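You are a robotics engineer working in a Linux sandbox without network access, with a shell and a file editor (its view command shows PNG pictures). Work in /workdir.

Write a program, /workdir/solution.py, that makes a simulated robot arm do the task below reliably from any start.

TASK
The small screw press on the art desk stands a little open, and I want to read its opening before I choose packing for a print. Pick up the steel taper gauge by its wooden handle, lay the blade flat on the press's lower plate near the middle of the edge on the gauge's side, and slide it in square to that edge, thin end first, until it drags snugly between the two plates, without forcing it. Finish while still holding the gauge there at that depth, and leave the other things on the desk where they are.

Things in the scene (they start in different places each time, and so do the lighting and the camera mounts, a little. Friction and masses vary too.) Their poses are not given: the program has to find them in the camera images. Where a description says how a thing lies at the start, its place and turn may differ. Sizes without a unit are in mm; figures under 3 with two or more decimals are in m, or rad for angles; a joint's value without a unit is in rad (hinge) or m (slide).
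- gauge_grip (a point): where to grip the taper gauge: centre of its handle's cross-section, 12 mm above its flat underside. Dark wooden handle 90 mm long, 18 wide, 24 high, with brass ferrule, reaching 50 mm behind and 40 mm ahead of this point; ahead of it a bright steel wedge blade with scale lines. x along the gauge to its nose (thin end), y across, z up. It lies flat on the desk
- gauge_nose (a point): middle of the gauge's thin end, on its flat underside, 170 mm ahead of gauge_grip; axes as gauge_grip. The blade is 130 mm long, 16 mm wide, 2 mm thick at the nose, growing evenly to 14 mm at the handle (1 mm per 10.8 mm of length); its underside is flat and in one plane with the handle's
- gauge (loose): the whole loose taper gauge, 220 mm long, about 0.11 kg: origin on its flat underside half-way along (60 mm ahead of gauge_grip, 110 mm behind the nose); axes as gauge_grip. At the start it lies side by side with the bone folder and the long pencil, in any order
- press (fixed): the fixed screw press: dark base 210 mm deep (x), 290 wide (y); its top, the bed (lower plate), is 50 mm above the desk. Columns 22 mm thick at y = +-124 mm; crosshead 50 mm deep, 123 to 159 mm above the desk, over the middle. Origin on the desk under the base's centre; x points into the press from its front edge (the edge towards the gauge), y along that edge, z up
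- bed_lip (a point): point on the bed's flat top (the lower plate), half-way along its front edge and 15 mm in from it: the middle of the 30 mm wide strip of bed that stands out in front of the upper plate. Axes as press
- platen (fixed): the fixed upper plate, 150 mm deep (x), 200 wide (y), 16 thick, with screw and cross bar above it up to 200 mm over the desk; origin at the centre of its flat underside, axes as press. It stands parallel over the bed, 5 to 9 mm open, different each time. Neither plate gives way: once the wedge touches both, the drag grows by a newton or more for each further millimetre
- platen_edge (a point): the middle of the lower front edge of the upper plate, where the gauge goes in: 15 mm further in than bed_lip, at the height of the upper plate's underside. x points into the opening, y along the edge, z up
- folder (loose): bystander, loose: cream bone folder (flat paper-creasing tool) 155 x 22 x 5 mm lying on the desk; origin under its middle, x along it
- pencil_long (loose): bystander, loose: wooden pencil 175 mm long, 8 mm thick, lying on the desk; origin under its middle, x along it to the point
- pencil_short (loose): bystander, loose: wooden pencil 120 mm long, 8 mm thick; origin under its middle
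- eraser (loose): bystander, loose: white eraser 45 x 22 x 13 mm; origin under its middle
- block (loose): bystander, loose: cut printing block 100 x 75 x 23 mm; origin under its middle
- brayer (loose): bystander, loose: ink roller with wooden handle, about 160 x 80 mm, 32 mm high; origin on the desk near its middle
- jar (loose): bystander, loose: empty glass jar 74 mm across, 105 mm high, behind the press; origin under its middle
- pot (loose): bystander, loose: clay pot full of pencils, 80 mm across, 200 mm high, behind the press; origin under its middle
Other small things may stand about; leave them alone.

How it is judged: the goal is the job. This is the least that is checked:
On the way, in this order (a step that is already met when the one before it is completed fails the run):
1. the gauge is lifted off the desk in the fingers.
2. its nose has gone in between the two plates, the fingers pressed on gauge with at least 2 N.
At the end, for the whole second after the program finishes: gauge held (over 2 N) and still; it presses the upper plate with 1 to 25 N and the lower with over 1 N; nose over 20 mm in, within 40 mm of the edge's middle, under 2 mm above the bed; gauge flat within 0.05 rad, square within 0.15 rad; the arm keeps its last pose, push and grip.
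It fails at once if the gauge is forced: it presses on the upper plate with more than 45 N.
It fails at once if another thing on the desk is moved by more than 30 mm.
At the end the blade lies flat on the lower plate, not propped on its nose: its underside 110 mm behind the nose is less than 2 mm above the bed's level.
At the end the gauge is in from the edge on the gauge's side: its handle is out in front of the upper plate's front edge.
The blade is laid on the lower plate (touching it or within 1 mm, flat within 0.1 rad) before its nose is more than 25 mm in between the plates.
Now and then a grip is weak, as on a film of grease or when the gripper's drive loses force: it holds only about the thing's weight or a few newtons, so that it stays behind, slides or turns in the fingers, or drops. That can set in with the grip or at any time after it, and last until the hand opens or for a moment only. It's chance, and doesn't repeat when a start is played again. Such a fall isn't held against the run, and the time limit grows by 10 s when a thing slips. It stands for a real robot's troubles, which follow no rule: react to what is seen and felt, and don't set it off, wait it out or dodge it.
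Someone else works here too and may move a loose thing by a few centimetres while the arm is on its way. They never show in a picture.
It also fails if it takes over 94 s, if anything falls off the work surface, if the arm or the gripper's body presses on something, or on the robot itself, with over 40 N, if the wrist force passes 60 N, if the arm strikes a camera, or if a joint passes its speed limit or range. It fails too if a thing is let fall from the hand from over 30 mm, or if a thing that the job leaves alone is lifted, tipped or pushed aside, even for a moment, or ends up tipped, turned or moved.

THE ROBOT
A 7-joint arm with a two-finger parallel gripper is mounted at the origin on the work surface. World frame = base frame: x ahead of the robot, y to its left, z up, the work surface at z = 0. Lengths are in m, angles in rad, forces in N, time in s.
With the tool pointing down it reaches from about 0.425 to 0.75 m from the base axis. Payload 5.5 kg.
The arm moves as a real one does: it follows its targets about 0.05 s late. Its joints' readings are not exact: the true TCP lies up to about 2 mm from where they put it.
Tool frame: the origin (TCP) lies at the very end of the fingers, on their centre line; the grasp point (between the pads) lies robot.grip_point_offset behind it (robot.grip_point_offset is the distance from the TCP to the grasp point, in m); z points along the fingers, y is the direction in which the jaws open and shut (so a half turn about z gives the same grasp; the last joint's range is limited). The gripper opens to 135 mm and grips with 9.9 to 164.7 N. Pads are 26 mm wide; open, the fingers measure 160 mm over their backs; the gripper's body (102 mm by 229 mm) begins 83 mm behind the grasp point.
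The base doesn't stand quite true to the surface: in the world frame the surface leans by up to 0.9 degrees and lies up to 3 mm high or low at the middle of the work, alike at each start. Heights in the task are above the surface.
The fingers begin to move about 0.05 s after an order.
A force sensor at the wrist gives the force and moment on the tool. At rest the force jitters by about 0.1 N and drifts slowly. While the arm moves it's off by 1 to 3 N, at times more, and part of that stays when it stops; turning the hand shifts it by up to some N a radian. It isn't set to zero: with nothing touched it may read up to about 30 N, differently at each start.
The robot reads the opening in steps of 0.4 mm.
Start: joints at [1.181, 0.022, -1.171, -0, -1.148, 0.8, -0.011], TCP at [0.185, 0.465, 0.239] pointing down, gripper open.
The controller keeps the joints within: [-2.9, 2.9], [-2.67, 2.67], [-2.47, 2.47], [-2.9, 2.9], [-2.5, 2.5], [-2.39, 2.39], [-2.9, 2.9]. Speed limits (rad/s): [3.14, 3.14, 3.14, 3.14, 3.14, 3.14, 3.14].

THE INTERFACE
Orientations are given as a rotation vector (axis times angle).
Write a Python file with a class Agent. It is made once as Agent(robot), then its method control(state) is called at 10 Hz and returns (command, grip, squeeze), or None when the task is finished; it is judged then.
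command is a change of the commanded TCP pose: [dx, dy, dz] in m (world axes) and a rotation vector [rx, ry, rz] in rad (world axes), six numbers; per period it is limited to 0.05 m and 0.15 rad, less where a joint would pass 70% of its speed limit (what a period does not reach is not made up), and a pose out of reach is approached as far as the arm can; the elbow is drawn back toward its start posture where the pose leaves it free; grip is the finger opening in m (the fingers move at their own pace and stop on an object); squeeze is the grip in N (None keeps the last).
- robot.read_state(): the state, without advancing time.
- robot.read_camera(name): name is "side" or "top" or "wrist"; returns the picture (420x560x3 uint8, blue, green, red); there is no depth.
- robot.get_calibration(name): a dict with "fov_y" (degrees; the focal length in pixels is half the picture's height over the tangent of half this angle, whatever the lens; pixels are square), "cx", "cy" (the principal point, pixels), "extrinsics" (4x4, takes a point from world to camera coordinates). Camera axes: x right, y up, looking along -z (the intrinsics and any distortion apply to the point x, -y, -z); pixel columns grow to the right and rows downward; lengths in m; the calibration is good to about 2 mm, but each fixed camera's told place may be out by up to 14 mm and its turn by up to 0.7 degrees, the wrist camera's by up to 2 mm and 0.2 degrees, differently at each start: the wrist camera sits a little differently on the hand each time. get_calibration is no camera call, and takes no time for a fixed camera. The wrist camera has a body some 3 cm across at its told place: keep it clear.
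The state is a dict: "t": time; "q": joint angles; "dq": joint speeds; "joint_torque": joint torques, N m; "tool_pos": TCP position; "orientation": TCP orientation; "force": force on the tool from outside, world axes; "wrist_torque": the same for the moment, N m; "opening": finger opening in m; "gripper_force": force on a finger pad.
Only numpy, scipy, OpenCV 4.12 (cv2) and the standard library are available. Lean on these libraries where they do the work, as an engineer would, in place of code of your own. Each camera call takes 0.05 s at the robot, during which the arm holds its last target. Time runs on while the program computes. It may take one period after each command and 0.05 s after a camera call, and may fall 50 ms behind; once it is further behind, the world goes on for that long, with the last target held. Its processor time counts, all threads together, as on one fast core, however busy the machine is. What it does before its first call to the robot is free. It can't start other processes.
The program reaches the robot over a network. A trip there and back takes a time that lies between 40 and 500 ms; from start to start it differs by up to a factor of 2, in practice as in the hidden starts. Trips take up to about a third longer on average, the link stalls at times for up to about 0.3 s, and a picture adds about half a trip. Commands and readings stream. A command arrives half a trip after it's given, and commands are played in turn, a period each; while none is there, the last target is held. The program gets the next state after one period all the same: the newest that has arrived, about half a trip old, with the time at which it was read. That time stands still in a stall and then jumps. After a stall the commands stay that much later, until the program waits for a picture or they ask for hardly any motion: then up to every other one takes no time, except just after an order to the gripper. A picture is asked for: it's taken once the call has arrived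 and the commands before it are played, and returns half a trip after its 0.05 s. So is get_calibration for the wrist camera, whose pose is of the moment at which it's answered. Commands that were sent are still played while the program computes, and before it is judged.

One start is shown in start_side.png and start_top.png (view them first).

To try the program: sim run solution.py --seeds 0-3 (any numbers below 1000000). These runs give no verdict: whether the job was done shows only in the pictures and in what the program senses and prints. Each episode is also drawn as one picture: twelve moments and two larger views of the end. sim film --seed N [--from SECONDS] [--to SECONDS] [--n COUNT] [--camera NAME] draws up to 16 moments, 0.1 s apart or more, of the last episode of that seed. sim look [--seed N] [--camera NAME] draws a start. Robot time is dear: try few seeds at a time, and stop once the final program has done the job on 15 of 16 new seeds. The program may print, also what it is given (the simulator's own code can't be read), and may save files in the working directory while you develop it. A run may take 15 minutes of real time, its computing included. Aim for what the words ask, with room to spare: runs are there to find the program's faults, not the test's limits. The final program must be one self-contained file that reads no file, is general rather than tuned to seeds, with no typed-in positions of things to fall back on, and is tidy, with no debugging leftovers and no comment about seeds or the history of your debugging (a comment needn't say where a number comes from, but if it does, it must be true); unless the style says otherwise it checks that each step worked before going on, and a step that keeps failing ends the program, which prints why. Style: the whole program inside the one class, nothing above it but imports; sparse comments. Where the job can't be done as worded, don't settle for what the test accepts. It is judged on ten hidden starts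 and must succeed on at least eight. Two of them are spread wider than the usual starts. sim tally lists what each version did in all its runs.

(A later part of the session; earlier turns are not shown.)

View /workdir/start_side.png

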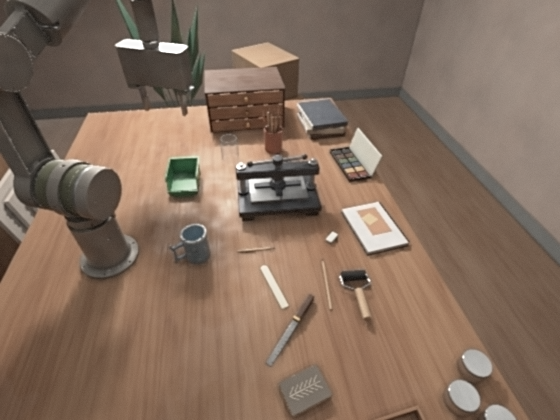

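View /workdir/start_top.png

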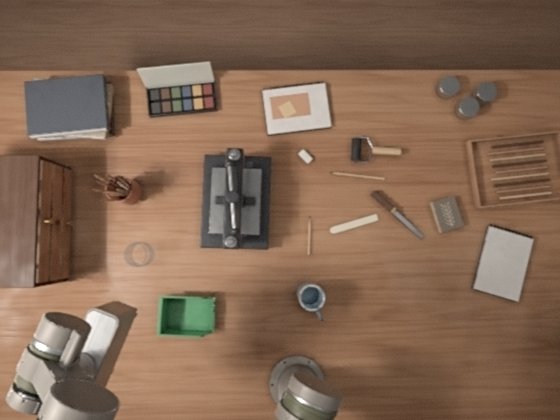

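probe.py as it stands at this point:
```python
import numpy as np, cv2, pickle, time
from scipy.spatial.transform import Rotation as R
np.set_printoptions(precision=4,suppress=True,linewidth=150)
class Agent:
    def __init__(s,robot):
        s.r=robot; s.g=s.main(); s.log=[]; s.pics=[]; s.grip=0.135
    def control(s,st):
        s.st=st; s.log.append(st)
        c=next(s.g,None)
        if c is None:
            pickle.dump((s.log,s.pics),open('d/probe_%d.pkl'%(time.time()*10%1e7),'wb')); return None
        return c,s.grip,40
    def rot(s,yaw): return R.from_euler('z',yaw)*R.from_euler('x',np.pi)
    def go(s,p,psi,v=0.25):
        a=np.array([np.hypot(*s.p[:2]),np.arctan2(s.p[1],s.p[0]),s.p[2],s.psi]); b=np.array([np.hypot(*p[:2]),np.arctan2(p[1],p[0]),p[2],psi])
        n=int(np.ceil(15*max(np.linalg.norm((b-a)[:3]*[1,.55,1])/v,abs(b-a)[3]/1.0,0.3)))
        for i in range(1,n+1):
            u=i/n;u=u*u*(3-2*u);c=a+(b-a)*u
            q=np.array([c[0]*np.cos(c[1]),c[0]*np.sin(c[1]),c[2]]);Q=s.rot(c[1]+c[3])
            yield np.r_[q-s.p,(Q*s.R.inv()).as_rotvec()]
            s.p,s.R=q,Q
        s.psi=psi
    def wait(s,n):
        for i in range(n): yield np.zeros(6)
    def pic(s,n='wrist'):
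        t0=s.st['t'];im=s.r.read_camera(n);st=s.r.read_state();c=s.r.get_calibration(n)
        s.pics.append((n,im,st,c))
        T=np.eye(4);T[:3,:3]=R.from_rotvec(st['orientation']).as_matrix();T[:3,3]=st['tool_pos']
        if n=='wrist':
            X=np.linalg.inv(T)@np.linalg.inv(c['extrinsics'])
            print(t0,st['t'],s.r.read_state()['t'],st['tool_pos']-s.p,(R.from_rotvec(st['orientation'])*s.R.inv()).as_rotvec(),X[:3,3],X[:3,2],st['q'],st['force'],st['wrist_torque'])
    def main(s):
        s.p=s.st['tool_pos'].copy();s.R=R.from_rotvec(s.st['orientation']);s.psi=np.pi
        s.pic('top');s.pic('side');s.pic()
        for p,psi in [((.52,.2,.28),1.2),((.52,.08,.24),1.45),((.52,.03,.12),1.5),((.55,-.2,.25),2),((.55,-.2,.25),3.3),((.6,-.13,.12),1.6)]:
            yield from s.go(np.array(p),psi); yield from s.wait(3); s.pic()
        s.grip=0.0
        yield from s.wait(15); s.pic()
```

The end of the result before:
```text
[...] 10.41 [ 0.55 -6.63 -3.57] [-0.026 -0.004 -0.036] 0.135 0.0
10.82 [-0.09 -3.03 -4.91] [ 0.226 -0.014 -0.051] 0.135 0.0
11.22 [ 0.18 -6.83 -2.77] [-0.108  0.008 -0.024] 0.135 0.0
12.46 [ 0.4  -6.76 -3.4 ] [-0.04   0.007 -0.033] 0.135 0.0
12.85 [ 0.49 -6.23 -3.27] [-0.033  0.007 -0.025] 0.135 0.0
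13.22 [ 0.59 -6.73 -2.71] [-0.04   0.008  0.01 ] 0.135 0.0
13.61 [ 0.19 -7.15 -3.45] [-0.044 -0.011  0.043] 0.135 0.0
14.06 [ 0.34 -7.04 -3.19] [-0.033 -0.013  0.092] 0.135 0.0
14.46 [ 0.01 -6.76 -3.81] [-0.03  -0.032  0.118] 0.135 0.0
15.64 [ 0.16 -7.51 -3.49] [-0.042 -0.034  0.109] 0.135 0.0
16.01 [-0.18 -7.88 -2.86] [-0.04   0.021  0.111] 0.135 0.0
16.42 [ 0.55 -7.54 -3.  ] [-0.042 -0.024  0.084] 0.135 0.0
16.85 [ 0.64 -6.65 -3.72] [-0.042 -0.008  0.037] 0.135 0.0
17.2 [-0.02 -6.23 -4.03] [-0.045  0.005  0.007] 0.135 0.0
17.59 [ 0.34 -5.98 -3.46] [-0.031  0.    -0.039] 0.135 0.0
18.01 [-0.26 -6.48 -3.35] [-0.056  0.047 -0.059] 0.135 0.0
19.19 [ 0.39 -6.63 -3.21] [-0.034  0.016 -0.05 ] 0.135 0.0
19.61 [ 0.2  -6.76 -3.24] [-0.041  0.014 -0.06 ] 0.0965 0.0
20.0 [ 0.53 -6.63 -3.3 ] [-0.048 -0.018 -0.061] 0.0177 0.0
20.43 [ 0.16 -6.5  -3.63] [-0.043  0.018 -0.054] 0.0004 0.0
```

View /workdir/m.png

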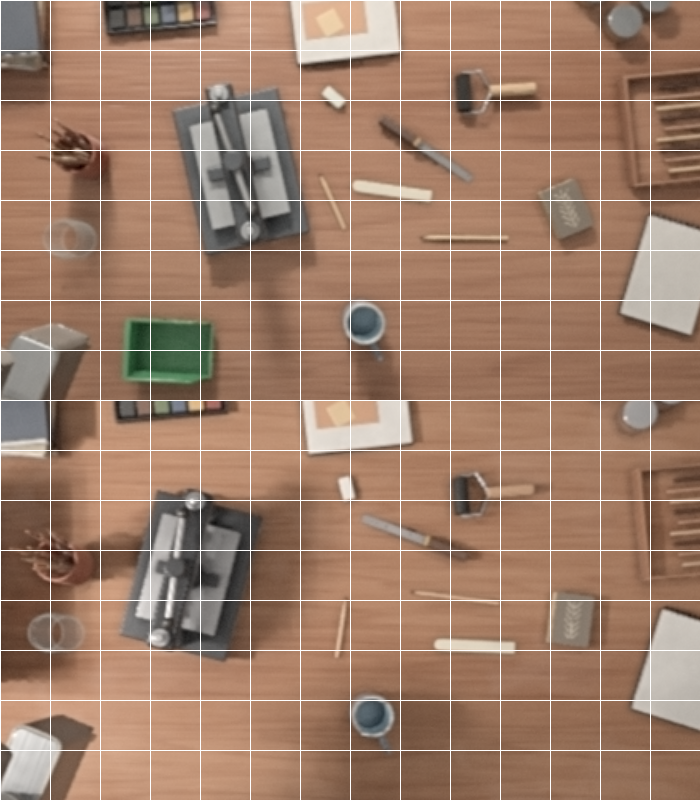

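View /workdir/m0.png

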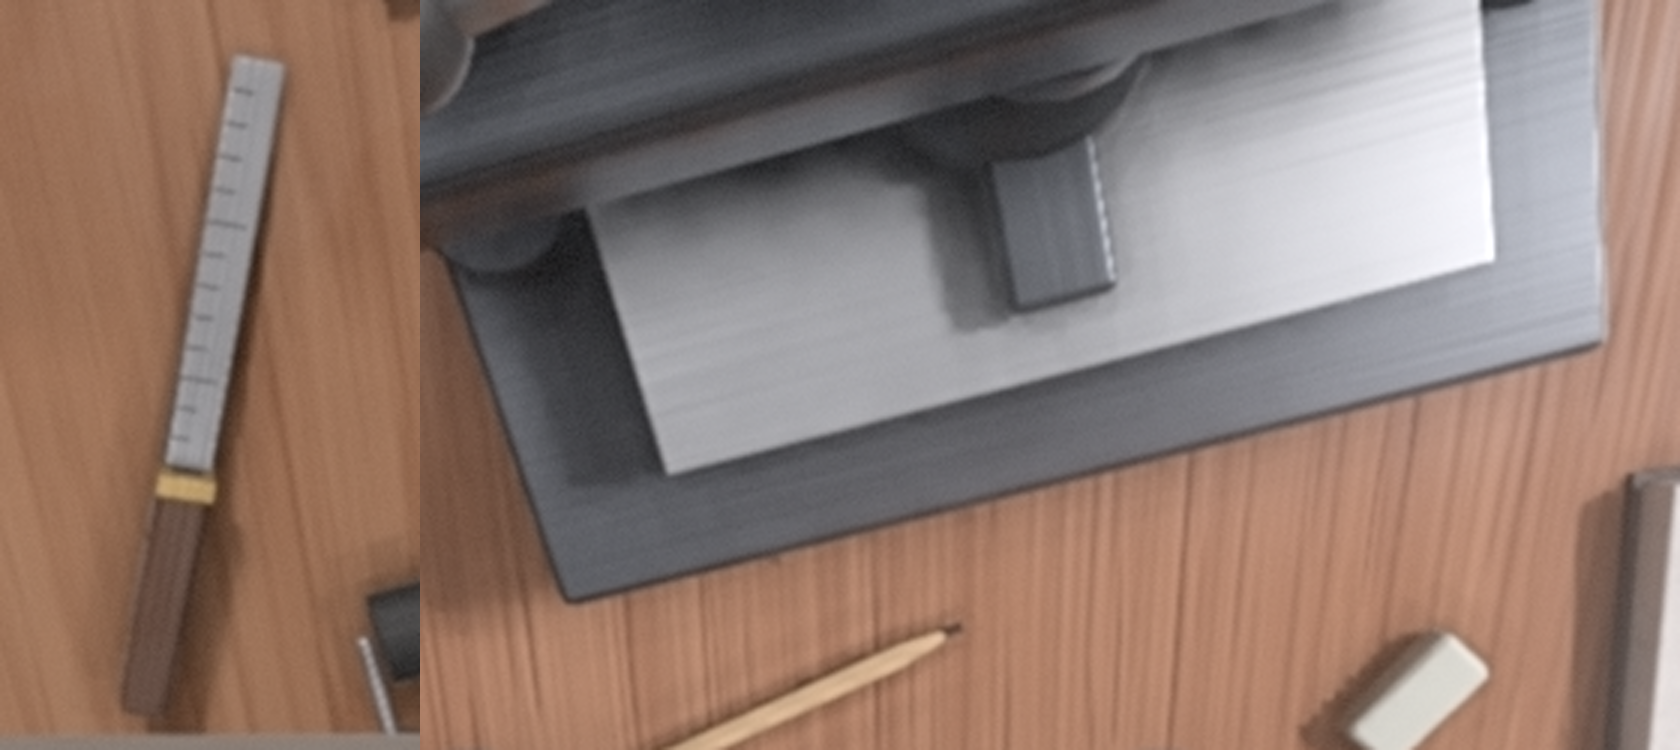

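```bash
cd /workdir; python3 - <<'E'
s=open('probe.py').read()
s=s[:s.index("        s.pic('top')")].replace("d/probe_","d/touch_")
s+='''        s.grip=0.0
        for x,y in [(.3,.33),(.72,.12),(.53,.09),(.61,-.37),(.3,-.4)]:
            yield from s.go(np.array([x,y,.26 if y>.1 else .12]),np.pi,.35)
            yield from s.go(np.array([x,y,.012]),np.pi,.35); yield from s.wait(8)
            f0=np.mean([l['force'][2] for l in s.log[-3:]]); i0=len(s.log)
            while s.st['force'][2]-f0<2.5 and s.p[2]>-.012:
                s.p[2]-=.0003; yield np.array([0,0,-.0003,0,0,0])
            yield from s.wait(6)
            print(x,y,'cmd',s.p,[(round(l['tool_pos'][2]*1e3,2).item(),round(l['force'][2]-f0,1).item()) for l in s.log[-14:]])
            yield from s.go(np.array([x,y,.26 if y>.1 else .12]),np.pi,.35)
'''
open('touch.py','w').write(s)
E
sim run touch.py --seeds 0
```

```text
seed 0: ran (42.76 s)
  peaks (forces smoothed over 0.04 s; joint_speed as a share of its limit): {'wrist_N': 32.93, 'joint_speed': 0.43}
  printed:
    0.3 0.33 cmd [0.3    0.33   0.0033] [(7.8, -0.0), (7.29, 0.3), (6.79, 0.3), (6.4, 0.0), (6.21, 0.5), (6.01, 0.3), (5.67, 0.2), (5.51, 7.5), (5.49, 10.5), (5.46, 17.8), (5.45, 21.4), (5.44, 23.4), (5.42, 30.3), (5.42, 30.6)]
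    0.72 0.12 cmd [ 0.72    0.12   -0.0024] [(2.56, 0.6), (2.32, 0.6), (2.13, 0.6), (1.93, 0.6), (1.74, 0.6), (1.56, 0.3), (1.53, 0.5), (1.46, 3.7), (1.38, 13.2), (1.37, 15.1), (1.35, 19.0), (1.34, 20.2), (1.34, 21.3), (1.3, 27.4)]
    0.53 0.09 cmd [0.53   0.09   0.0009] [(5.11, -0.3), (4.81, -0.3), (4.6, -0.2), (4.07, -0.2), (3.87, 0.2), (3.26, -0.0), (3.13, -0.0), (3.0, 5.1), (2.97, 10.2), (2.96, 11.3), (2.96, 11.3), (2.92, 20.7), (2.92, 20.7), (2.92, 20.6)]
    0.61 -0.37 cmd [ 0.61   -0.37   -0.0009] [(3.25, 0.6), (2.8, 0.6), (2.62, 0.7), (2.35, 0.6), (2.19, 0.5), (1.94, 0.5), (1.42, 0.5), (1.34, 2.7), (1.34, 2.7), (1.27, 13.4), (1.26, 14.9), (1.25, 16.2), (1.25, 16.3), (1.25, 16.4)]
    0.3 -0.4 cmd [ 0.3    -0.4     0.0018] [(5.86, 1.2), (5.61, 1.0), (5.32, 1.1), (4.96, 1.3), (4.67, 1.2), (4.37, 1.3), (4.08, 1.4), (3.94, 6.5), (3.91, 11.1), (3.89, 15.3), (3.87, 19.5), (3.86, 23.4), (3.85, 26.7), (3.84, 27.3)]
seed 0 drawn, picture: /workdir/pics/film_4_0.png
1 run
```

```bash
cd /workdir; for s in $(seq 8 31); do sim look --seed $s --camera top >/dev/null; done; python3 -c "
import cv2,numpy as np
im=[cv2.imread(f'pics/look_{i}.png')[110:350,80:500] for i in range(11,35)]
cv2.imwrite('m.png',np.vstack([np.hstack(im[i:i+4]) for i in range(0,24,4)]))
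P=np.array([(.3,.33,5.57),(.72,.12,1.48),(.53,.09,3.05),(.61,-.37,1.36),(.3,-.4,4.0)])
A=np.c_[P[:,:2],np.ones(5)];c=np.linalg.lstsq(A,P[:,2],rcond=None)[0];print(c,A@c-P[:,2])
"; ls pics | tr '\n' ' '
```

View /workdir/m.png

```text
[-8.681816    2.16178736  7.46289569] [ 0.00174072 -0.00859735  0.00609407  0.00712661 -0.00636405]
film_3_0.png film_3_1.png film_4_0.png look_1.png look_10.png look_11.png look_12.png look_13.png look_14.png look_15.png look_16.png look_17.png look_18.png look_19.png look_2.png look_20.png look_21.png look_22.png look_23.png look_24.png look_25.png look_26.png look_27.png look_28.png look_29.png look_3.png look_30.png look_31.png look_32.png look_33.png look_34.png look_4.png look_5.png look_6.png look_7.png look_8.png look_9.png
```

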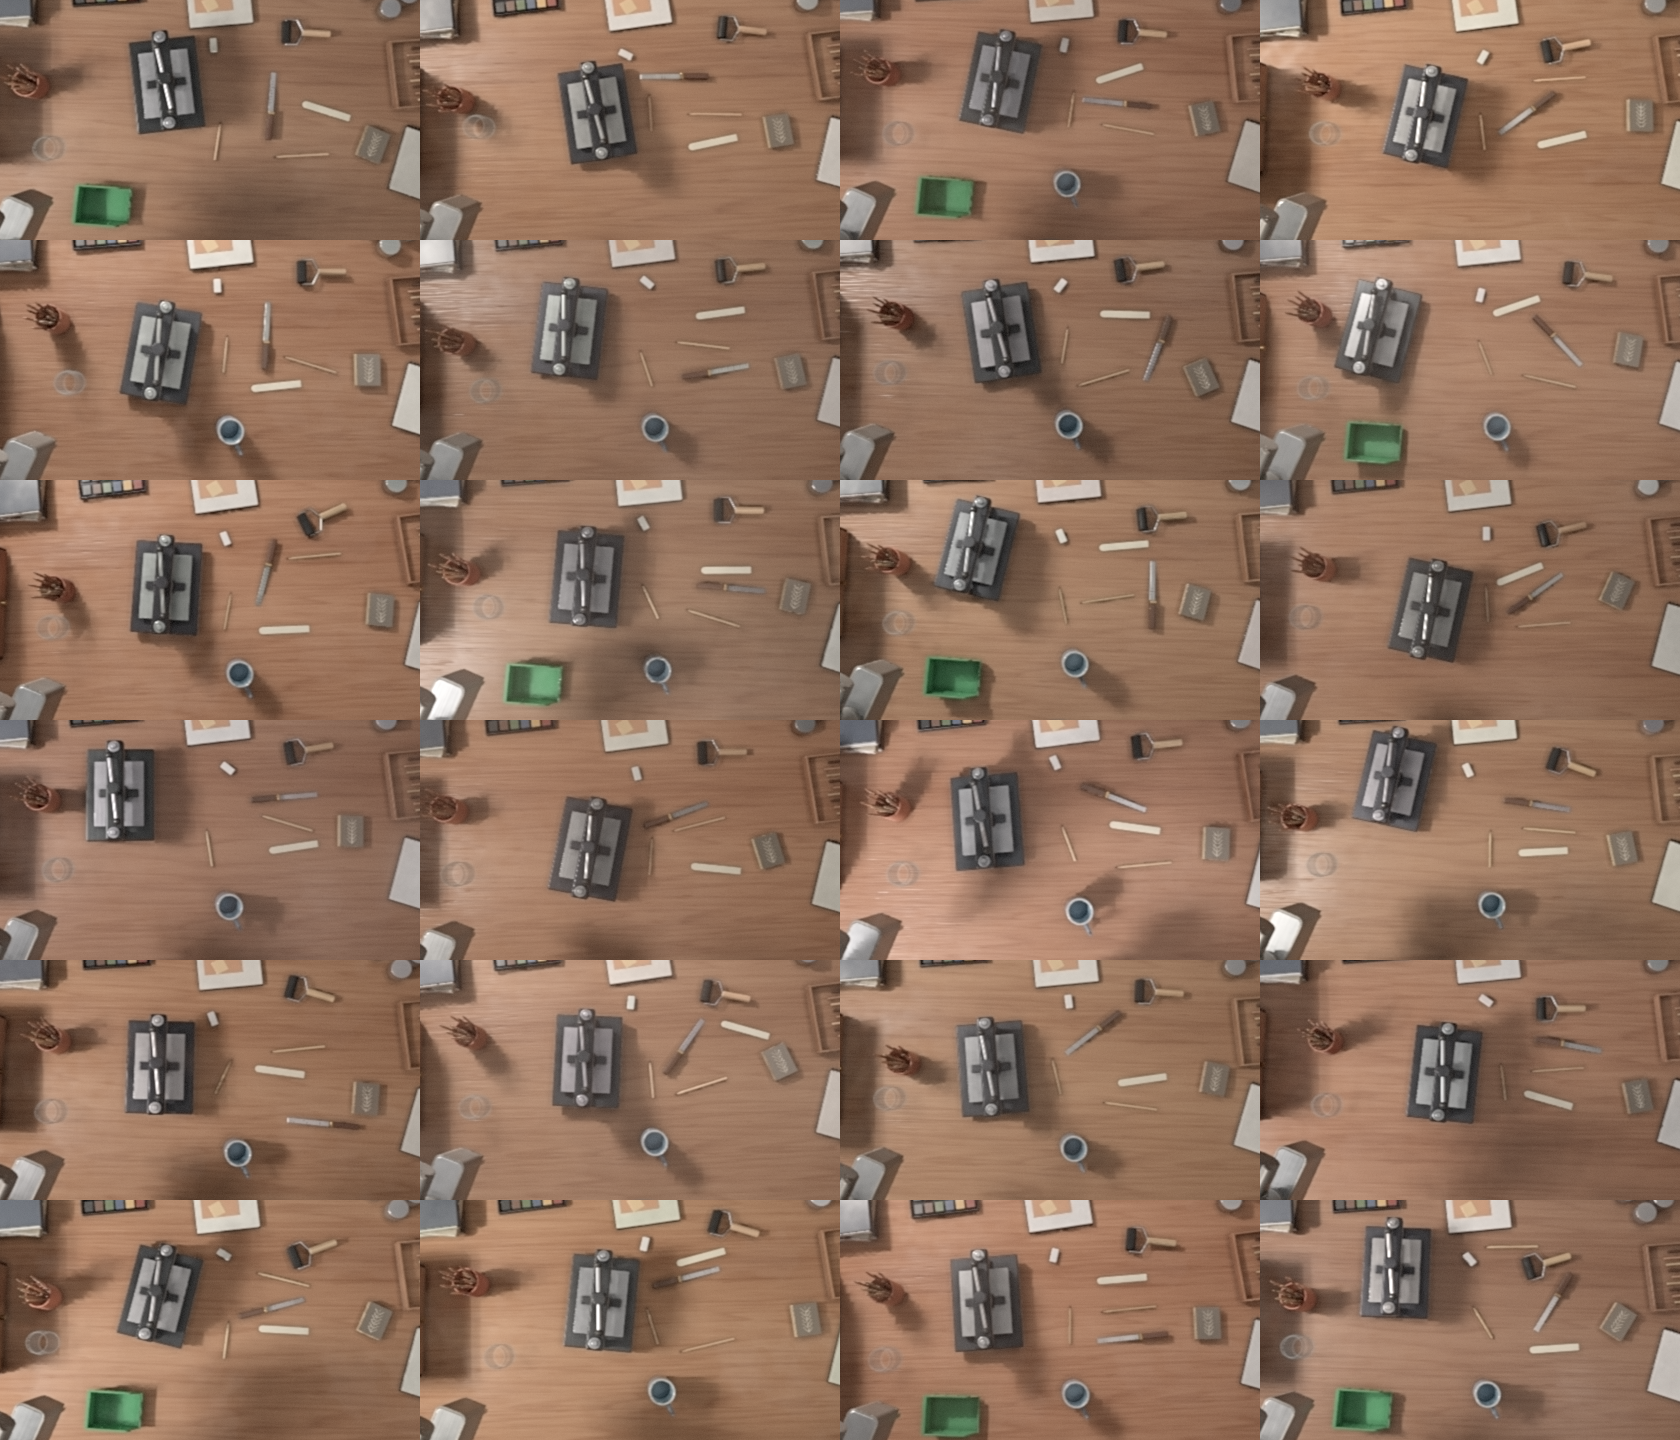

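```bash
cd /workdir; cat > percep.txt <<'E'
    # ---------------------------------------------------------------- vision

    def make_view(self, image, lens, camera):
        """Colour features of a picture, with the matrix that projects desk points into it."""
        focal = image.shape[0] / 2 / np.tan(np.radians(lens["fov_y"]) / 2)
        inner = np.array([[focal, 0, -lens["cx"]], [0, -focal, -lens["cy"]], [0, 0, -1]])
        blue, green, red = cv2.split(cv2.GaussianBlur(image.astype(np.float32), (0, 0), 0.6))
        total = blue + green + red + 15
        return {"P": inner @ np.linalg.inv(camera)[:3], "dark": -np.log(total),
                "warm": (red - blue) / total, "yellow": (green - blue) / total}

    @staticmethod
    def project(view, points):
        h = points @ view["P"][:, :3].T + view["P"][:, 3]
        return h[..., :2] / h[..., 2:]

    def sample(self, view, feature, points):
        """A feature's value at desk points; nan where they are out of sight."""
        uv = self.project(view, points)
        return map_coordinates(view[feature], [uv[..., 1], uv[..., 0]], order=1, cval=np.nan)

    @staticmethod
    def place(points, x, y, z, yaw, pitch=0.0):
        return np.asarray(points) @ Rotation.from_euler("ZY", [yaw, pitch]).as_matrix().T + [x, y, z]

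    def scan(self, view, centre, reach, height, cell, turns, score):
        """Best (score, x, y, yaw) of a pattern of boxes on a level plane around centre."""
        axis = np.arange(-reach, reach, cell)
        best = (-np.inf, 0.0, 0.0, 0.0)
        stack = np.dstack([view["warm"], view["dark"], np.ones_like(view["dark"])])
        stack[np.isnan(view["dark"])] = 0
        for yaw in turns:
            c, s = np.cos(yaw), np.sin(yaw)
            corner = centre - reach * np.array([c - s, s + c])
            grid = np.array([[c * cell, -s * cell, corner[0]], [s * cell, c * cell, corner[1]],
                             [0, 0, height], [0, 0, 1]])
            flat = cv2.warpPerspective(stack, view["P"] @ grid, (len(axis),) * 2,
                                       flags=cv2.INTER_LINEAR | cv2.WARP_INVERSE_MAP)
            means = {}

            def box(x, y, length, width):
                if (length, width) not in means:
                    size = (round(length / cell) | 1, round(width / cell) | 1)
                    means[length, width] = cv2.split(cv2.blur(flat, size))
                return [np.roll(m, (-round(y / cell), -round(x / cell)), (0, 1))
                        for m in means[length, width]]

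            for turn, value in score(box):
                margin = round(0.11 / cell)
                _, peak, _, at = cv2.minMaxLoc(value[margin:-margin, margin:-margin])
                if peak > best[0]:
                    best = (peak, *(grid @ [at[0] + margin, at[1] + margin, 1])[:2], yaw + turn)
        return best

    def spot_press(self, view):
        """Rough (x, y, yaw) of the press, or None: a grey slab with a dark rim on warm wood."""
        def score(box):
            warm, _, seen = box(0, 0, 0.2, 0.28)
            around = [box(x, 0, 0.02, 0.26)[0] for x in (-0.125, 0.125)]
            around += [box(0, y, 0.18, 0.02)[0] for y in (-0.17, 0.17)]
            rim = (box(-0.09, 0, 0.02, 0.26)[1] + box(0.09, 0, 0.02, 0.26)[1]) / 2
            plate = (box(-0.052, 0, 0.03, 0.18)[1] + box(0.052, 0, 0.03, 0.18)[1]) / 2
            yield 0.0, (sum(around) / 4 - warm + 0.1 * np.clip(rim - plate, -0.5, 0.5)) * (seen > 0.99)

        quality, *pose = self.scan(view, self.WORK_CENTRE, 0.55, 0.055, 0.005,
                                   np.arange(0, np.pi, 0.06), score)
        return np.array(pose) if quality > 0.08 else None

    def spot_gauge(self, view, centre, reach):
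        """Rough (x, y, yaw) of the grip point, or None: a grey bar in line with a dark one."""
        def score(box):
            def ridge(x, length):
                mid, left, right = (box(x, y, length, 0.008) for y in (0, -0.018, 0.018))
                grey = np.minimum(left[0], right[0]) - mid[0]
                dark = mid[1] - (left[1] + right[1]) / 2
                return grey * (mid[2] > 0.99), dark * (left[2] + mid[2] + right[2] > 2.97)

            parts = {x: ridge(x, 0.04) for x in (-0.085, -0.045, 0.0, 0.045, 0.085)}
            for sign in (1, -1):
                blade = [parts[sign * x][0] for x in (0.0, 0.045, 0.085)]
                handle = [parts[-sign * x] for x in (0.045, 0.085)]
                steel = (np.minimum.reduce(blade) + sum(blade) / 3) / 2
                wood = sum(0.2 * np.minimum(dark, 0.3) - 0.5 * np.maximum(grey, 0) for grey, dark in handle) / 2
                yield (1 - sign) * np.pi / 2, steel + np.minimum(wood, steel)

        quality, x, y, yaw = self.scan(view, centre, reach + 0.11, 0.012, 0.003,
                                       np.arange(0, np.pi, 0.07), score)
        self.q = quality
        return np.array([x - 0.06 * np.cos(yaw), y - 0.06 * np.sin(yaw), yaw]) if quality > 0.07 else None

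    def fit_edges(self, view, edges, guess, reaches):
        """Fit a model's parameters to the picture; also gives the share of each edge that was found.

        edges(p) lists (feature, least step, start, end, direction in which the feature rises).
        """
        def points(p):
            return np.array([np.linspace(e[2], e[3], 16) for e in edges(p)])

        p = np.array(guess, float)
        for reach in reaches:
            offsets = np.arange(-reach - 0.002, reach + 0.002, 0.0002)
            hits, normals, found = [], [], []
            for (feature, step, _, _, rise), line in zip(edges(p), points(p)):
                profile = self.sample(view, feature, line[:, None] + offsets[:, None] * rise)
                slope = np.nan_to_num(gaussian_filter1d(profile, 3, order=1), nan=-1)
                hits.append(self.project(view, line + offsets[slope.argmax(1), None] * rise))
                found.append(slope.max(1) > step / 20)
                along = np.diff(self.project(view, line[[0, -1]]), axis=0)
                normals.append(along[:, ::-1] * [1, -1] / np.linalg.norm(along))

            def misfit(p):
                return ((self.project(view, points(p)) - hits) * normals).sum(-1)

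            p = least_squares(lambda p: np.r_[misfit(p)[np.array(found)], p - guess], p,
                              loss="cauchy", f_scale=max(0.5, 150 * reach), max_nfev=12).x
        return p, (np.array(found) & (abs(misfit(p)) < 1.5)).mean(1)

    def fit_press(self, view, rough):
        """(x, y, bed height, yaw, opening) from the outlines of the two plates, or None."""
        def edges(p):
            lines = []
            for feature, step, front, half, z in (("warm", 0.04, -0.105, 0.145, 0),
                                                  ("dark", 0.1, -0.075, 0.1, p[4] + 0.016)):
                lines.append((feature, step, (front, 0.01 - half, z), (front, half - 0.01, z), (-1, 0, 0)))
                lines += [(feature, step, (front + 0.004, s * half, z), (-0.04, s * half, z), (0, s, 0))
                          for s in (-1, 1)]
            frame = self.place(np.eye(3), 0, 0, 0, p[3])
            return [(f, step, a @ frame + p[:3], b @ frame + p[:3], n @ frame) for f, step, a, b, n in lines]

        p = [rough[0], rough[1], self.BED, rough[2], 0.007]
        p, _ = self.fit_edges(view, lambda p: edges(p)[:3], p, (0.03, 0.01))
        p, found = self.fit_edges(view, edges, p, (0.004, 0.002))
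        self.q = found
        return p if found[0] > 0.5 and found.mean() > 0.5 and abs(p[2] - self.BED) < 0.008 else None

    def fit_gauge(self, view, rough):
        """(x, y, yaw) of the grip point of the gauge on the desk, from blade and ferrule, or None."""
        lines = [("warm", 0.04, (0.048, s * 0.008, 0.013), (0.15, s * 0.008, 0.004), (0, s, 0)) for s in (-1, 1)]
        lines += [("warm", 0.04, (0.17, -0.005, 0.002), (0.17, 0.005, 0.002), (1, 0, 0)),
                  ("yellow", 0.03, (0.032, -0.006, 0.024), (0.032, 0.006, 0.024), (1, 0, 0))]

        def edges(p):
            frame, origin = self.place(np.eye(3), 0, 0, 0, p[2]), [p[0], p[1], 0]
            return [(f, step, a @ frame + origin, b @ frame + origin, n @ frame) for f, step, a, b, n in lines]

        p, found = self.fit_edges(view, edges, rough, (0.012, 0.005, 0.003))
        self.q = found
        return p if found[:2].min() > 0.5 and found[2:].max() > 0.5 else None
E
cat > t2.py <<'E'
import cv2,numpy as np,pickle,glob,time
from scipy.ndimage import gaussian_filter1d, map_coordinates
from scipy.optimize import least_squares
from scipy.spatial.transform import Rotation
np.set_printoptions(precision=4,suppress=True,linewidth=150)
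cv2.setNumThreads(1)
exec("class A:\n    WORK_CENTRE=np.array([.55,0]);BED=.05\n"+open('percep.txt').read())
a=A()
D=np.eye(4);D[:3,:3]=Rotation.from_rotvec([.00216,.00868,0]).as_matrix();D[2,3]=.00746
def V(im,c,w=False):
    v=a.make_view(im,c,np.linalg.inv(c['extrinsics']@D))
    if w:
        for k in('dark','warm','yellow'): v[k][322:]=np.nan
    return v
fs=sorted(glob.glob('d/probe*'))
for f in fs:
    log,p=pickle.load(open(f,'rb'))
    v=V(p[0][1],p[0][3]);t=time.time();pr=a.spot_press(v);t1=time.time();g=a.spot_gauge(v,np.array([.55,-.1]),.35);print(pr,g,a.q,t1-t,time.time()-t1)
    for i in (3,4,5):
        t=time.time();print(' press',a.fit_press(V(p[i][1],p[i][3],1),pr),a.q,time.time()-t)
    for i in (6,7,8):
        t=time.time();v=V(p[i][1],p[i][3],1);g2=a.spot_gauge(v,g[:2],.12);q=a.q;t1=time.time();print(' g',g2,q,g2 is not None and a.fit_gauge(v,g2),a.q,t1-t,time.time()-t1)
c=p[0][3];out=[]
for i in list(range(1,9))+list(range(11,35)):
    im=cv2.imread(f'pics/look_{i}.png');v=V(im,c);pr=a.spot_press(v);g=a.spot_gauge(v,np.array([.55,-.1]),.35);print(i,pr,g,round(a.q,3))
    cv2.polylines(im,[a.project(v,a.place([(-.105,-.145,0),(.105,-.145,0),(.105,.145,0),(-.105,.145,0)],pr[0],pr[1],.05,pr[2])).round().astype(np.int32)],True,(0,255,0))
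    if g is not None:
        u=a.project(v,a.place([(0,0,0),(.17,0,0)],g[0],g[1],.01,g[2])).round().astype(int);cv2.circle(im,u[0],4,(0,255,0));cv2.circle(im,u[1],2,(255,0,0))
    out.append(im[120:300,140:460])
cv2.imwrite('m.png',np.vstack([np.hstack(out[i:i+4]) for i in range(0,32,4)]))
E
OMP_NUM_THREADS=1 python3 t2.py
```

View /workdir/m.png

```text
[0.5558 0.217  1.8   ] [ 0.6244 -0.0989  4.1916] 0.14829236268997192 0.12377023696899414 0.3025171756744385
 press None [0.875  0.5    0.4375 1.     0.5    0.5625] 0.040236711502075195
 press [0.5617 0.193  0.0442 1.8114 0.0151] [0.6875 1.     1.     1.     1.     1.    ] 0.036821842193603516
 press [0.5632 0.194  0.0459 1.802  0.011 ] [1.     1.     1.     0.     1.     0.0625] 0.039061546325683594
 g [ 0.6318 -0.1262  4.1916] 0.1918690949678421 [ 0.6445 -0.1203  4.1465] [1. 1. 1. 1.] 0.07217526435852051 0.019816160202026367
 g [ 0.6348 -0.121   4.1916] 0.2001744955778122 [ 0.6429 -0.1172  4.1532] [1.     0.9375 1.     1.    ] 0.06705021858215332 0.020751476287841797
 g [ 0.6523 -0.0964  4.1916] 0.1339307427406311 None [0.875 0.75  0.    0.   ] 0.07623553276062012 0.019745588302612305
[0.547  0.3105 1.32  ] [ 0.6067 -0.1917  1.26  ] 0.13557033240795135 0.1238408088684082 0.26049208641052246
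 press None [1. 1. 1. 1. 1. 1.] 0.03471732139587402
 press [0.5338 0.3079 0.0433 1.3378 0.0153] [1.     0.9375 0.75   0.     1.     0.6875] 0.04191017150878906
 press None [0.375  0.4375 0.     0.     0.     0.    ] 0.03736162185668945
 g [ 0.6052 -0.1934  1.33  ] 0.20254378020763397 None [0.125 1.    1.    0.5  ] 0.07551813125610352 0.02359747886657715
 g [ 0.6074 -0.1847  1.33  ] 0.19201873242855072 None [1.     0.0625 1.     1.    ] 0.07283782958984375 0.022301912307739258
 g [ 0.6032 -0.1895  1.26  ] 0.2143932729959488 None [0.3125 1.     1.     0.9375] 0.07795906066894531 0.021295547485351562
1 [0.547  0.3105 1.32  ] [ 0.6067 -0.1917  1.26  ] 0.136
2 [0.5724 0.1901 1.8   ] [ 0.6363 -0.1264  4.1916] 0.147
3 [0.594  0.2726 1.32  ] [ 0.5327 -0.1782  4.3316] 0.143
4 [0.4976 0.2406 1.56  ] [ 0.4835 -0.3204  1.47  ] 0.107
5 [0.5211 0.25   1.32  ] [ 0.4807 -0.1605  5.4516] 0.131
6 [0.4901 0.2348 1.44  ] [ 0.5237 -0.1617  4.6116] 0.147
7 [0.5688 0.1942 1.5   ] [ 0.4681 -0.2964  0.21  ] 0.106
8 [0.4815 0.278  1.38  ] [ 0.5428 -0.3596  1.47  ] 0.136
11 [0.6082 0.1573 1.68  ] [ 0.4744 -0.1725  6.2216] 0.136
12 [0.5191 0.1215 1.74  ] [ 0.6264 -0.1844  1.54  ] 0.161
13 [0.6136 0.171  1.38  ] [ 0.5385 -0.2536  1.47  ] 0.16
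14 [0.5072 0.1555 1.32  ] [ 0.5444 -0.2191  2.1   ] 0.149
15 [0.5165 0.1694 1.38  ] [ 0.51  -0.164  0.   ] 0.12
16 [0.5873 0.2069 1.44  ] [ 0.4352 -0.1922  4.9616] 0.129
17 [0.5822 0.1678 1.74  ] [ 0.5844 -0.3538  2.66  ] 0.116
18 [0.5918 0.3041 1.32  ] [ 0.5928 -0.2145  3.9116] 0.146
19 [0.5357 0.1514 1.5   ] [ 0.636  -0.1836  2.8   ] 0.142
20 [0.561  0.1546 1.5   ] [ 0.5387 -0.2421  4.5416] 0.105
21 [0.6545 0.2468 1.32  ] [ 0.6493 -0.3095  3.08  ] 0.124
22 [0.4623 0.1412 1.32  ] [ 0.4701 -0.1377  5.3816] 0.148
23 [0.6382 0.2941 1.56  ] [ 0.6179 -0.16    4.8216] 0.134
24 [0.4657 0.1436 1.38  ] [ 0.5466 -0.0733  5.1016] 0.137
25 [0.5594 0.2157 1.62  ] [ 0.6541 -0.1282  4.2616] 0.111
26 [0.6825 0.2551 1.32  ] [ 0.6118 -0.136   4.5416] 0.137
27 [0.5369 0.1752 1.56  ] [ 0.347 -0.388  1.47 ] 0.17
28 [0.5556 0.15   1.5   ] [ 0.5414 -0.1217  5.7316] 0.121
29 [0.5352 0.1995 1.62  ] [ 0.6737 -0.1729  2.17  ] 0.128
30 [0.5128 0.1007 1.44  ] [ 0.6161 -0.2377  4.4716] 0.125
31 [0.568  0.1709 1.32  ] [ 0.512  -0.1169  4.9616] 0.132
32 [0.5488 0.1061 1.44  ] [ 0.6034 -0.1055  5.0316] 0.137
33 [0.5494 0.2152 1.62  ] [ 0.4359 -0.3036  1.61  ] 0.156
34 [0.6478 0.2487 1.5   ] [ 0.5968 -0.2836  2.52  ] 0.126
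```

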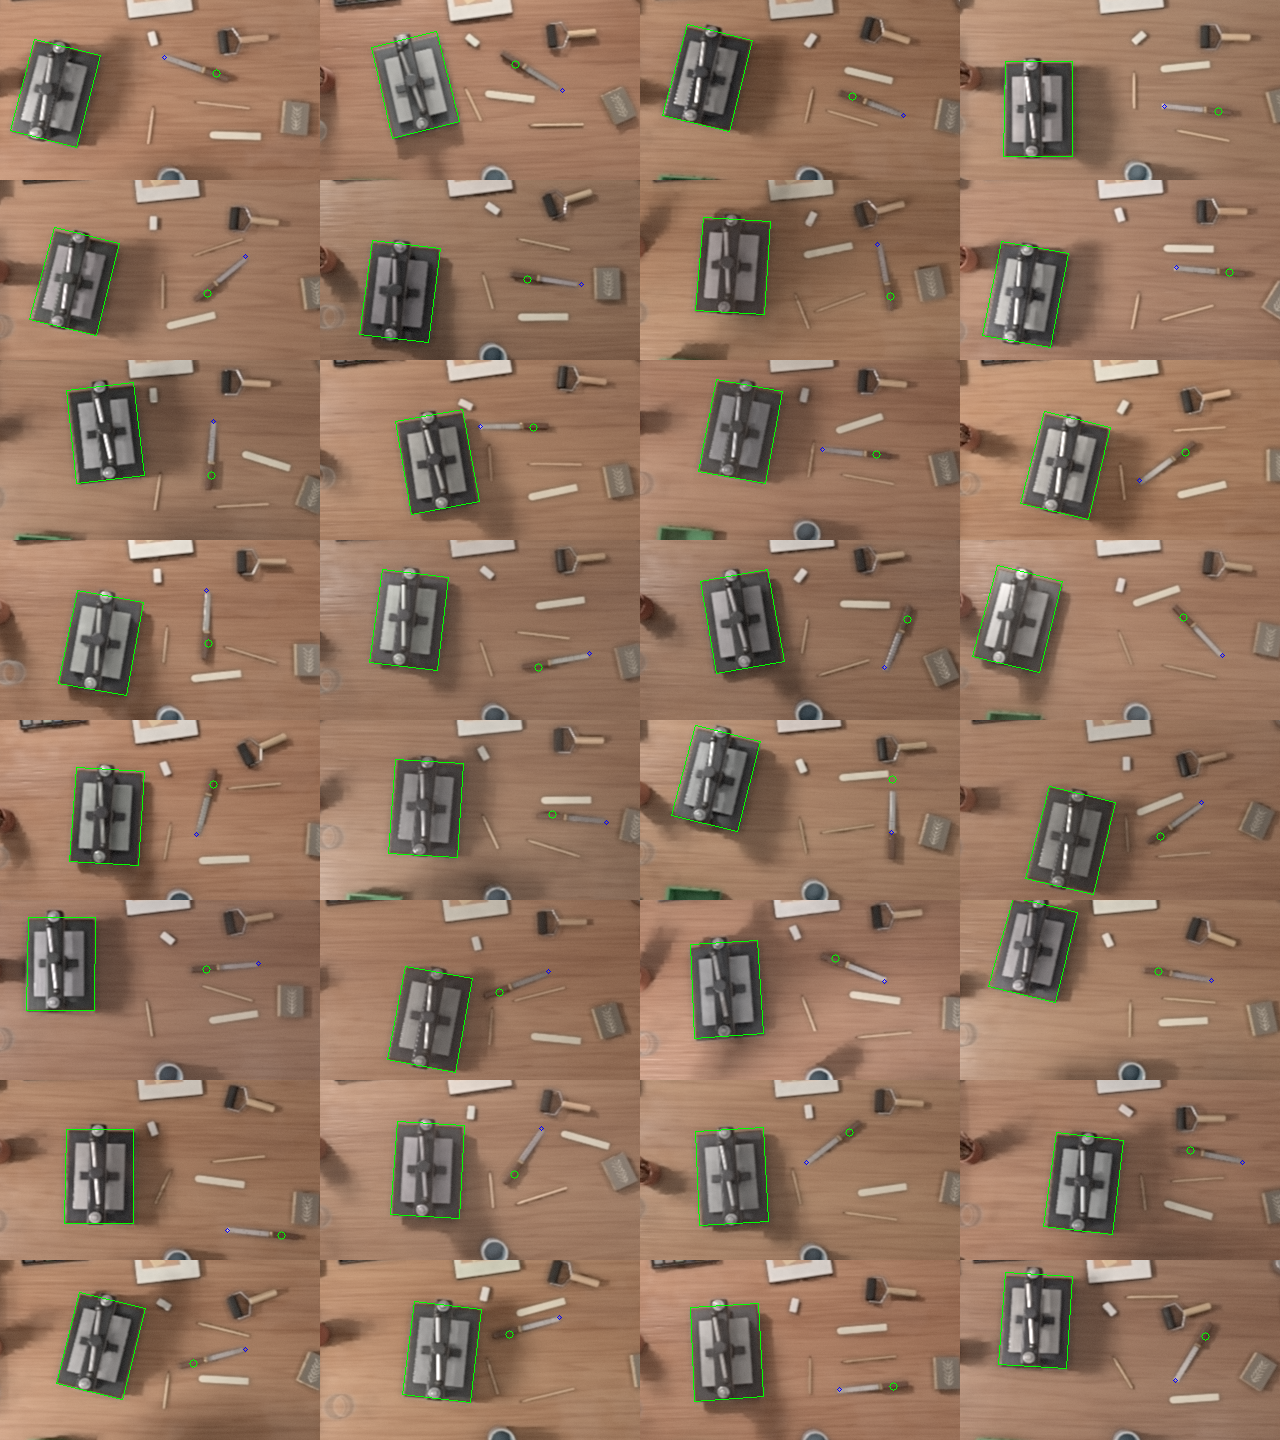

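```bash
cd /workdir; python3 - <<'E'
s=open('percep.txt').read()
s=s.replace("dark = mid[1] - (left[1] + right[1]) / 2","dark = mid[1] - (left[1] + right[1] + 2 * np.maximum(left[1], right[1])) / 4")
s=s.replace("        return p, (np.array(found) &","        self.dbg=(self.project(view, points(p)),np.array(hits),np.array(found),p)\n        return p, (np.array(found) &")
open('percep.txt','w').write(s)
s=open('t2.py').read()
s=s[:s.index("for f in fs:")]
open('base.py','w').write(s)
E
cat > t3.py <<'E'
from base import *
def draw(im,k=3,crop=None):
    m,h,f,p=a.dbg; print(p)
    im=cv2.resize(im,None,fx=k,fy=k,interpolation=cv2.INTER_CUBIC)
    for q in m.reshape(-1,2): cv2.circle(im,((q+.5)*k-.5).round().astype(int),1,(0,255,0),-1)
    for q in h[f]: cv2.circle(im,((q+.5)*k-.5).round().astype(int),1,(0,0,255),-1)
    return im
log,p=pickle.load(open(fs[1],'rb'))
v=V(p[0][1],p[0][3]);pr=a.spot_press(v)
a.fit_press(V(p[3][1],p[3][3],1),pr);A=draw(p[3][1])[150:750,400:1250]
v=V(p[8][1],p[8][3],1);g=a.spot_gauge(v,np.array([.6,-.19]),.12);a.fit_gauge(v,g);B=draw(p[8][1])[250:850,700:1100]
W=cv2.resize(np.clip(np.nan_to_num(v['warm'])*800+50,0,255).astype(np.uint8),None,fx=3,fy=3)[250:850,700:1100]
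cv2.imwrite('m.png',np.hstack([A,B,np.dstack([W]*3)]))
E
python3 t3.py
```

View /workdir/m.png

```text
[0.5341 0.3044 0.0385 1.3358 0.021 ]
[ 0.5981 -0.1847  1.2204]
```

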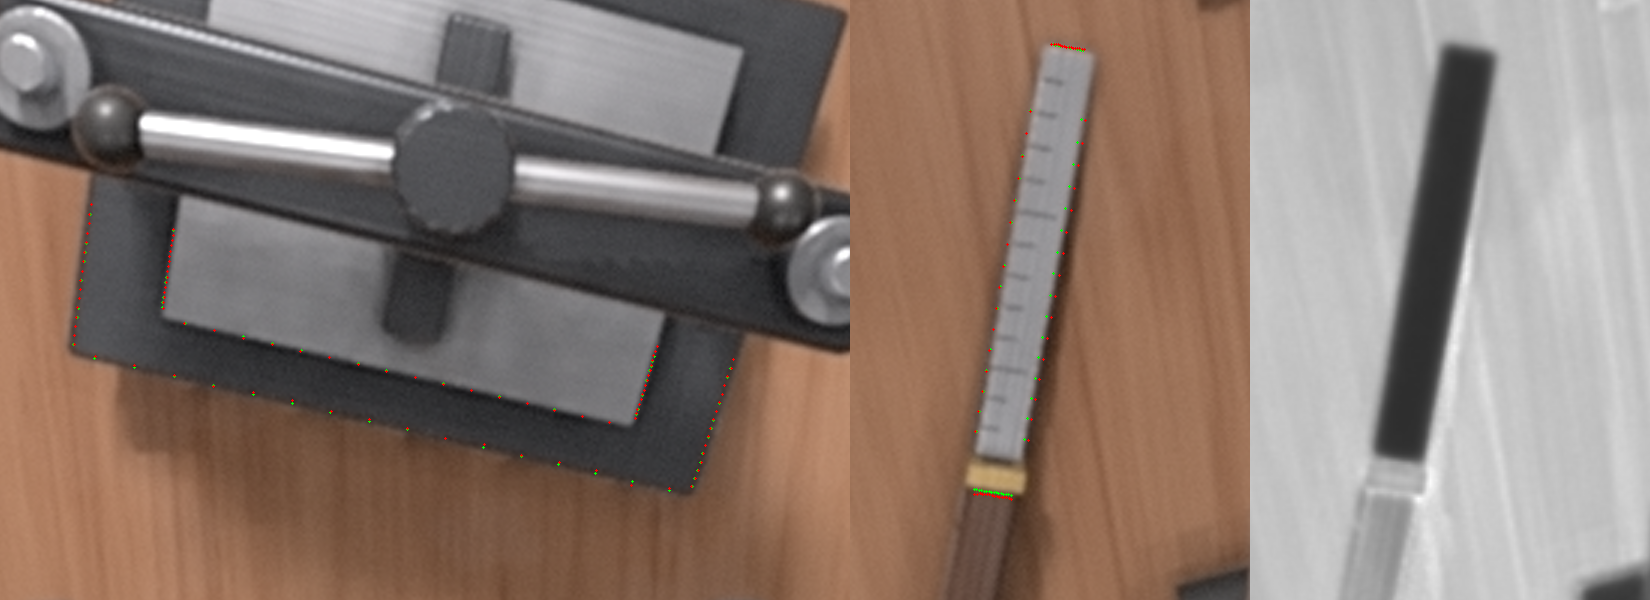

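```bash
cd /workdir; python3 - <<'E'
s=open('percep.txt').read()
s=s.replace('''"warm": (red - blue) / total, "yellow": (green - blue) / total}''','''"warm": (red - blue) / total,
                "red": red - blue, "yellow": green - blue, "black": -green}''')
s=s.replace('("warm", 0.04','("red", 8').replace('("dark", 0.1,','("black", 8,').replace('("yellow", 0.03','("yellow", 10')
open('percep.txt','w').write(s)
E
sed -i "s/for k in('dark','warm','yellow')/for k in('dark','warm','yellow','red','black')/" base.py t2.py; OMP_NUM_THREADS=1 python3 t2.py; python3 t3.py
```

```text
[0.5558 0.217  1.8   ] [ 0.6244 -0.0989  4.1916] 0.14829236268997192 0.1419358253479004 0.3268764019012451
 press [0.5632 0.1913 0.0451 1.8031 0.0131] [0.875  0.5625 0.375  1.     0.5625 0.5   ] 0.04216146469116211
 press [0.5621 0.1929 0.0452 1.8047 0.0134] [1. 1. 1. 1. 1. 1.] 0.03786325454711914
 press [0.5628 0.1927 0.0462 1.8037 0.0115] [1. 1. 1. 1. 1. 1.] 0.03499484062194824
 g [ 0.6318 -0.1262  4.1916] 0.19139865040779114 [ 0.6437 -0.1219  4.1446] [0.9375 1.     1.     1.    ] 0.08482933044433594 0.019695758819580078
 g [ 0.6363 -0.1184  4.1916] 0.1975005567073822 [ 0.6442 -0.119   4.1454] [0.625 1.    1.    1.   ] 0.07456231117248535 0.021065473556518555
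 g [ 0.512  -0.2155  1.4   ] 0.13028445839881897 None [1. 0. 0. 0.] 0.08176374435424805 0.02062535285949707
[0.547  0.3105 1.32  ] [ 0.6067 -0.1917  1.26  ] 0.12577024102210999 0.13330650329589844 0.24275946617126465
 press [0.534  0.3046 0.0446 1.3367 0.013 ] [1. 1. 1. 1. 1. 1.] 0.0361175537109375
 press [0.5331 0.3059 0.0456 1.3362 0.0115] [1.     1.     0.8125 1.     1.     0.6875] 0.039794921875
 press None [0.5   0.625 0.    0.    0.    0.   ] 0.04592394828796387
 g [ 0.6052 -0.1934  1.33  ] 0.1932401806116104 None [0. 1. 1. 1.] 0.0820622444152832 0.02146625518798828
 g [ 0.6074 -0.1847  1.33  ] 0.1727297157049179 None [1.    0.125 1.    1.   ] 0.08392190933227539 0.01913905143737793
 g [ 0.6032 -0.1895  1.26  ] 0.21287447214126587 None [0.125 1.    1.    1.   ] 0.09179377555847168 0.025487422943115234
1 [0.547  0.3105 1.32  ] [ 0.6067 -0.1917  1.26  ] 0.126
2 [0.5724 0.1901 1.8   ] [ 0.6378 -0.1238  4.1916] 0.147
3 [0.594  0.2726 1.32  ] [ 0.5327 -0.1782  4.3316] 0.138
4 [0.4976 0.2406 1.56  ] [ 0.4835 -0.3204  1.47  ] 0.105
5 [0.5211 0.25   1.32  ] [ 0.4807 -0.1605  5.4516] 0.125
6 [0.4901 0.2348 1.44  ] [ 0.5237 -0.1617  4.6116] 0.147
7 [0.5688 0.1942 1.5   ] [ 0.4681 -0.2964  0.21  ] 0.102
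8 [0.4815 0.278  1.38  ] [ 0.5428 -0.3596  1.47  ] 0.132
11 [0.6082 0.1573 1.68  ] [ 0.4744 -0.1725  6.2216] 0.128
12 [0.5191 0.1215 1.74  ] [ 0.6264 -0.1844  1.54  ] 0.161
13 [0.6136 0.171  1.38  ] [ 0.5385 -0.2536  1.47  ] 0.16
14 [0.5072 0.1555 1.32  ] [ 0.5444 -0.2191  2.1   ] 0.145
15 [0.5165 0.1694 1.38  ] [ 0.51  -0.164  0.   ] 0.119
16 [0.5873 0.2069 1.44  ] [ 0.4389 -0.1882  4.8916] 0.121
17 [0.5822 0.1678 1.74  ] [ 0.5844 -0.3538  2.66  ] 0.111
18 [0.5918 0.3041 1.32  ] [ 0.5928 -0.2145  3.9116] 0.141
19 [0.5357 0.1514 1.5   ] [ 0.636  -0.1836  2.8   ] 0.134
20 [0.561  0.1546 1.5   ] [ 0.5387 -0.2421  4.5416] 0.1
21 [0.6545 0.2468 1.32  ] [ 0.6493 -0.3095  3.08  ] 0.118
22 [0.4623 0.1412 1.32  ] [ 0.472  -0.14    5.3816] 0.146
23 [0.6382 0.2941 1.56  ] [ 0.6179 -0.16    4.8216] 0.13
24 [0.4657 0.1436 1.38  ] [ 0.5466 -0.0733  5.1016] 0.128
25 [0.5594 0.2157 1.62  ] [ 0.6541 -0.1282  4.2616] 0.107
26 [0.6825 0.2551 1.32  ] [ 0.6118 -0.136   4.5416] 0.136
27 [0.5369 0.1752 1.56  ] [ 0.347 -0.388  1.47 ] 0.17
28 [0.5556 0.15   1.5   ] [ 0.5414 -0.1217  5.7316] 0.115
29 [0.5352 0.1995 1.62  ] [ 0.6737 -0.1729  2.17  ] 0.124
30 [0.5128 0.1007 1.44  ] [ 0.6161 -0.2377  4.4716] 0.116
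31 [0.568  0.1709 1.32  ] [ 0.512  -0.1169  4.9616] 0.126
32 [0.5488 0.1061 1.44  ] [ 0.6034 -0.1055  5.0316] 0.124
33 [0.5494 0.2152 1.62  ] [ 0.4327 -0.2978  1.61  ] 0.149
34 [0.6478 0.2487 1.5   ] [ 0.5968 -0.2836  2.52  ] 0.116
[0.534  0.3046 0.0446 1.3367 0.013 ]
[ 0.5977 -0.1844  1.2153]
```

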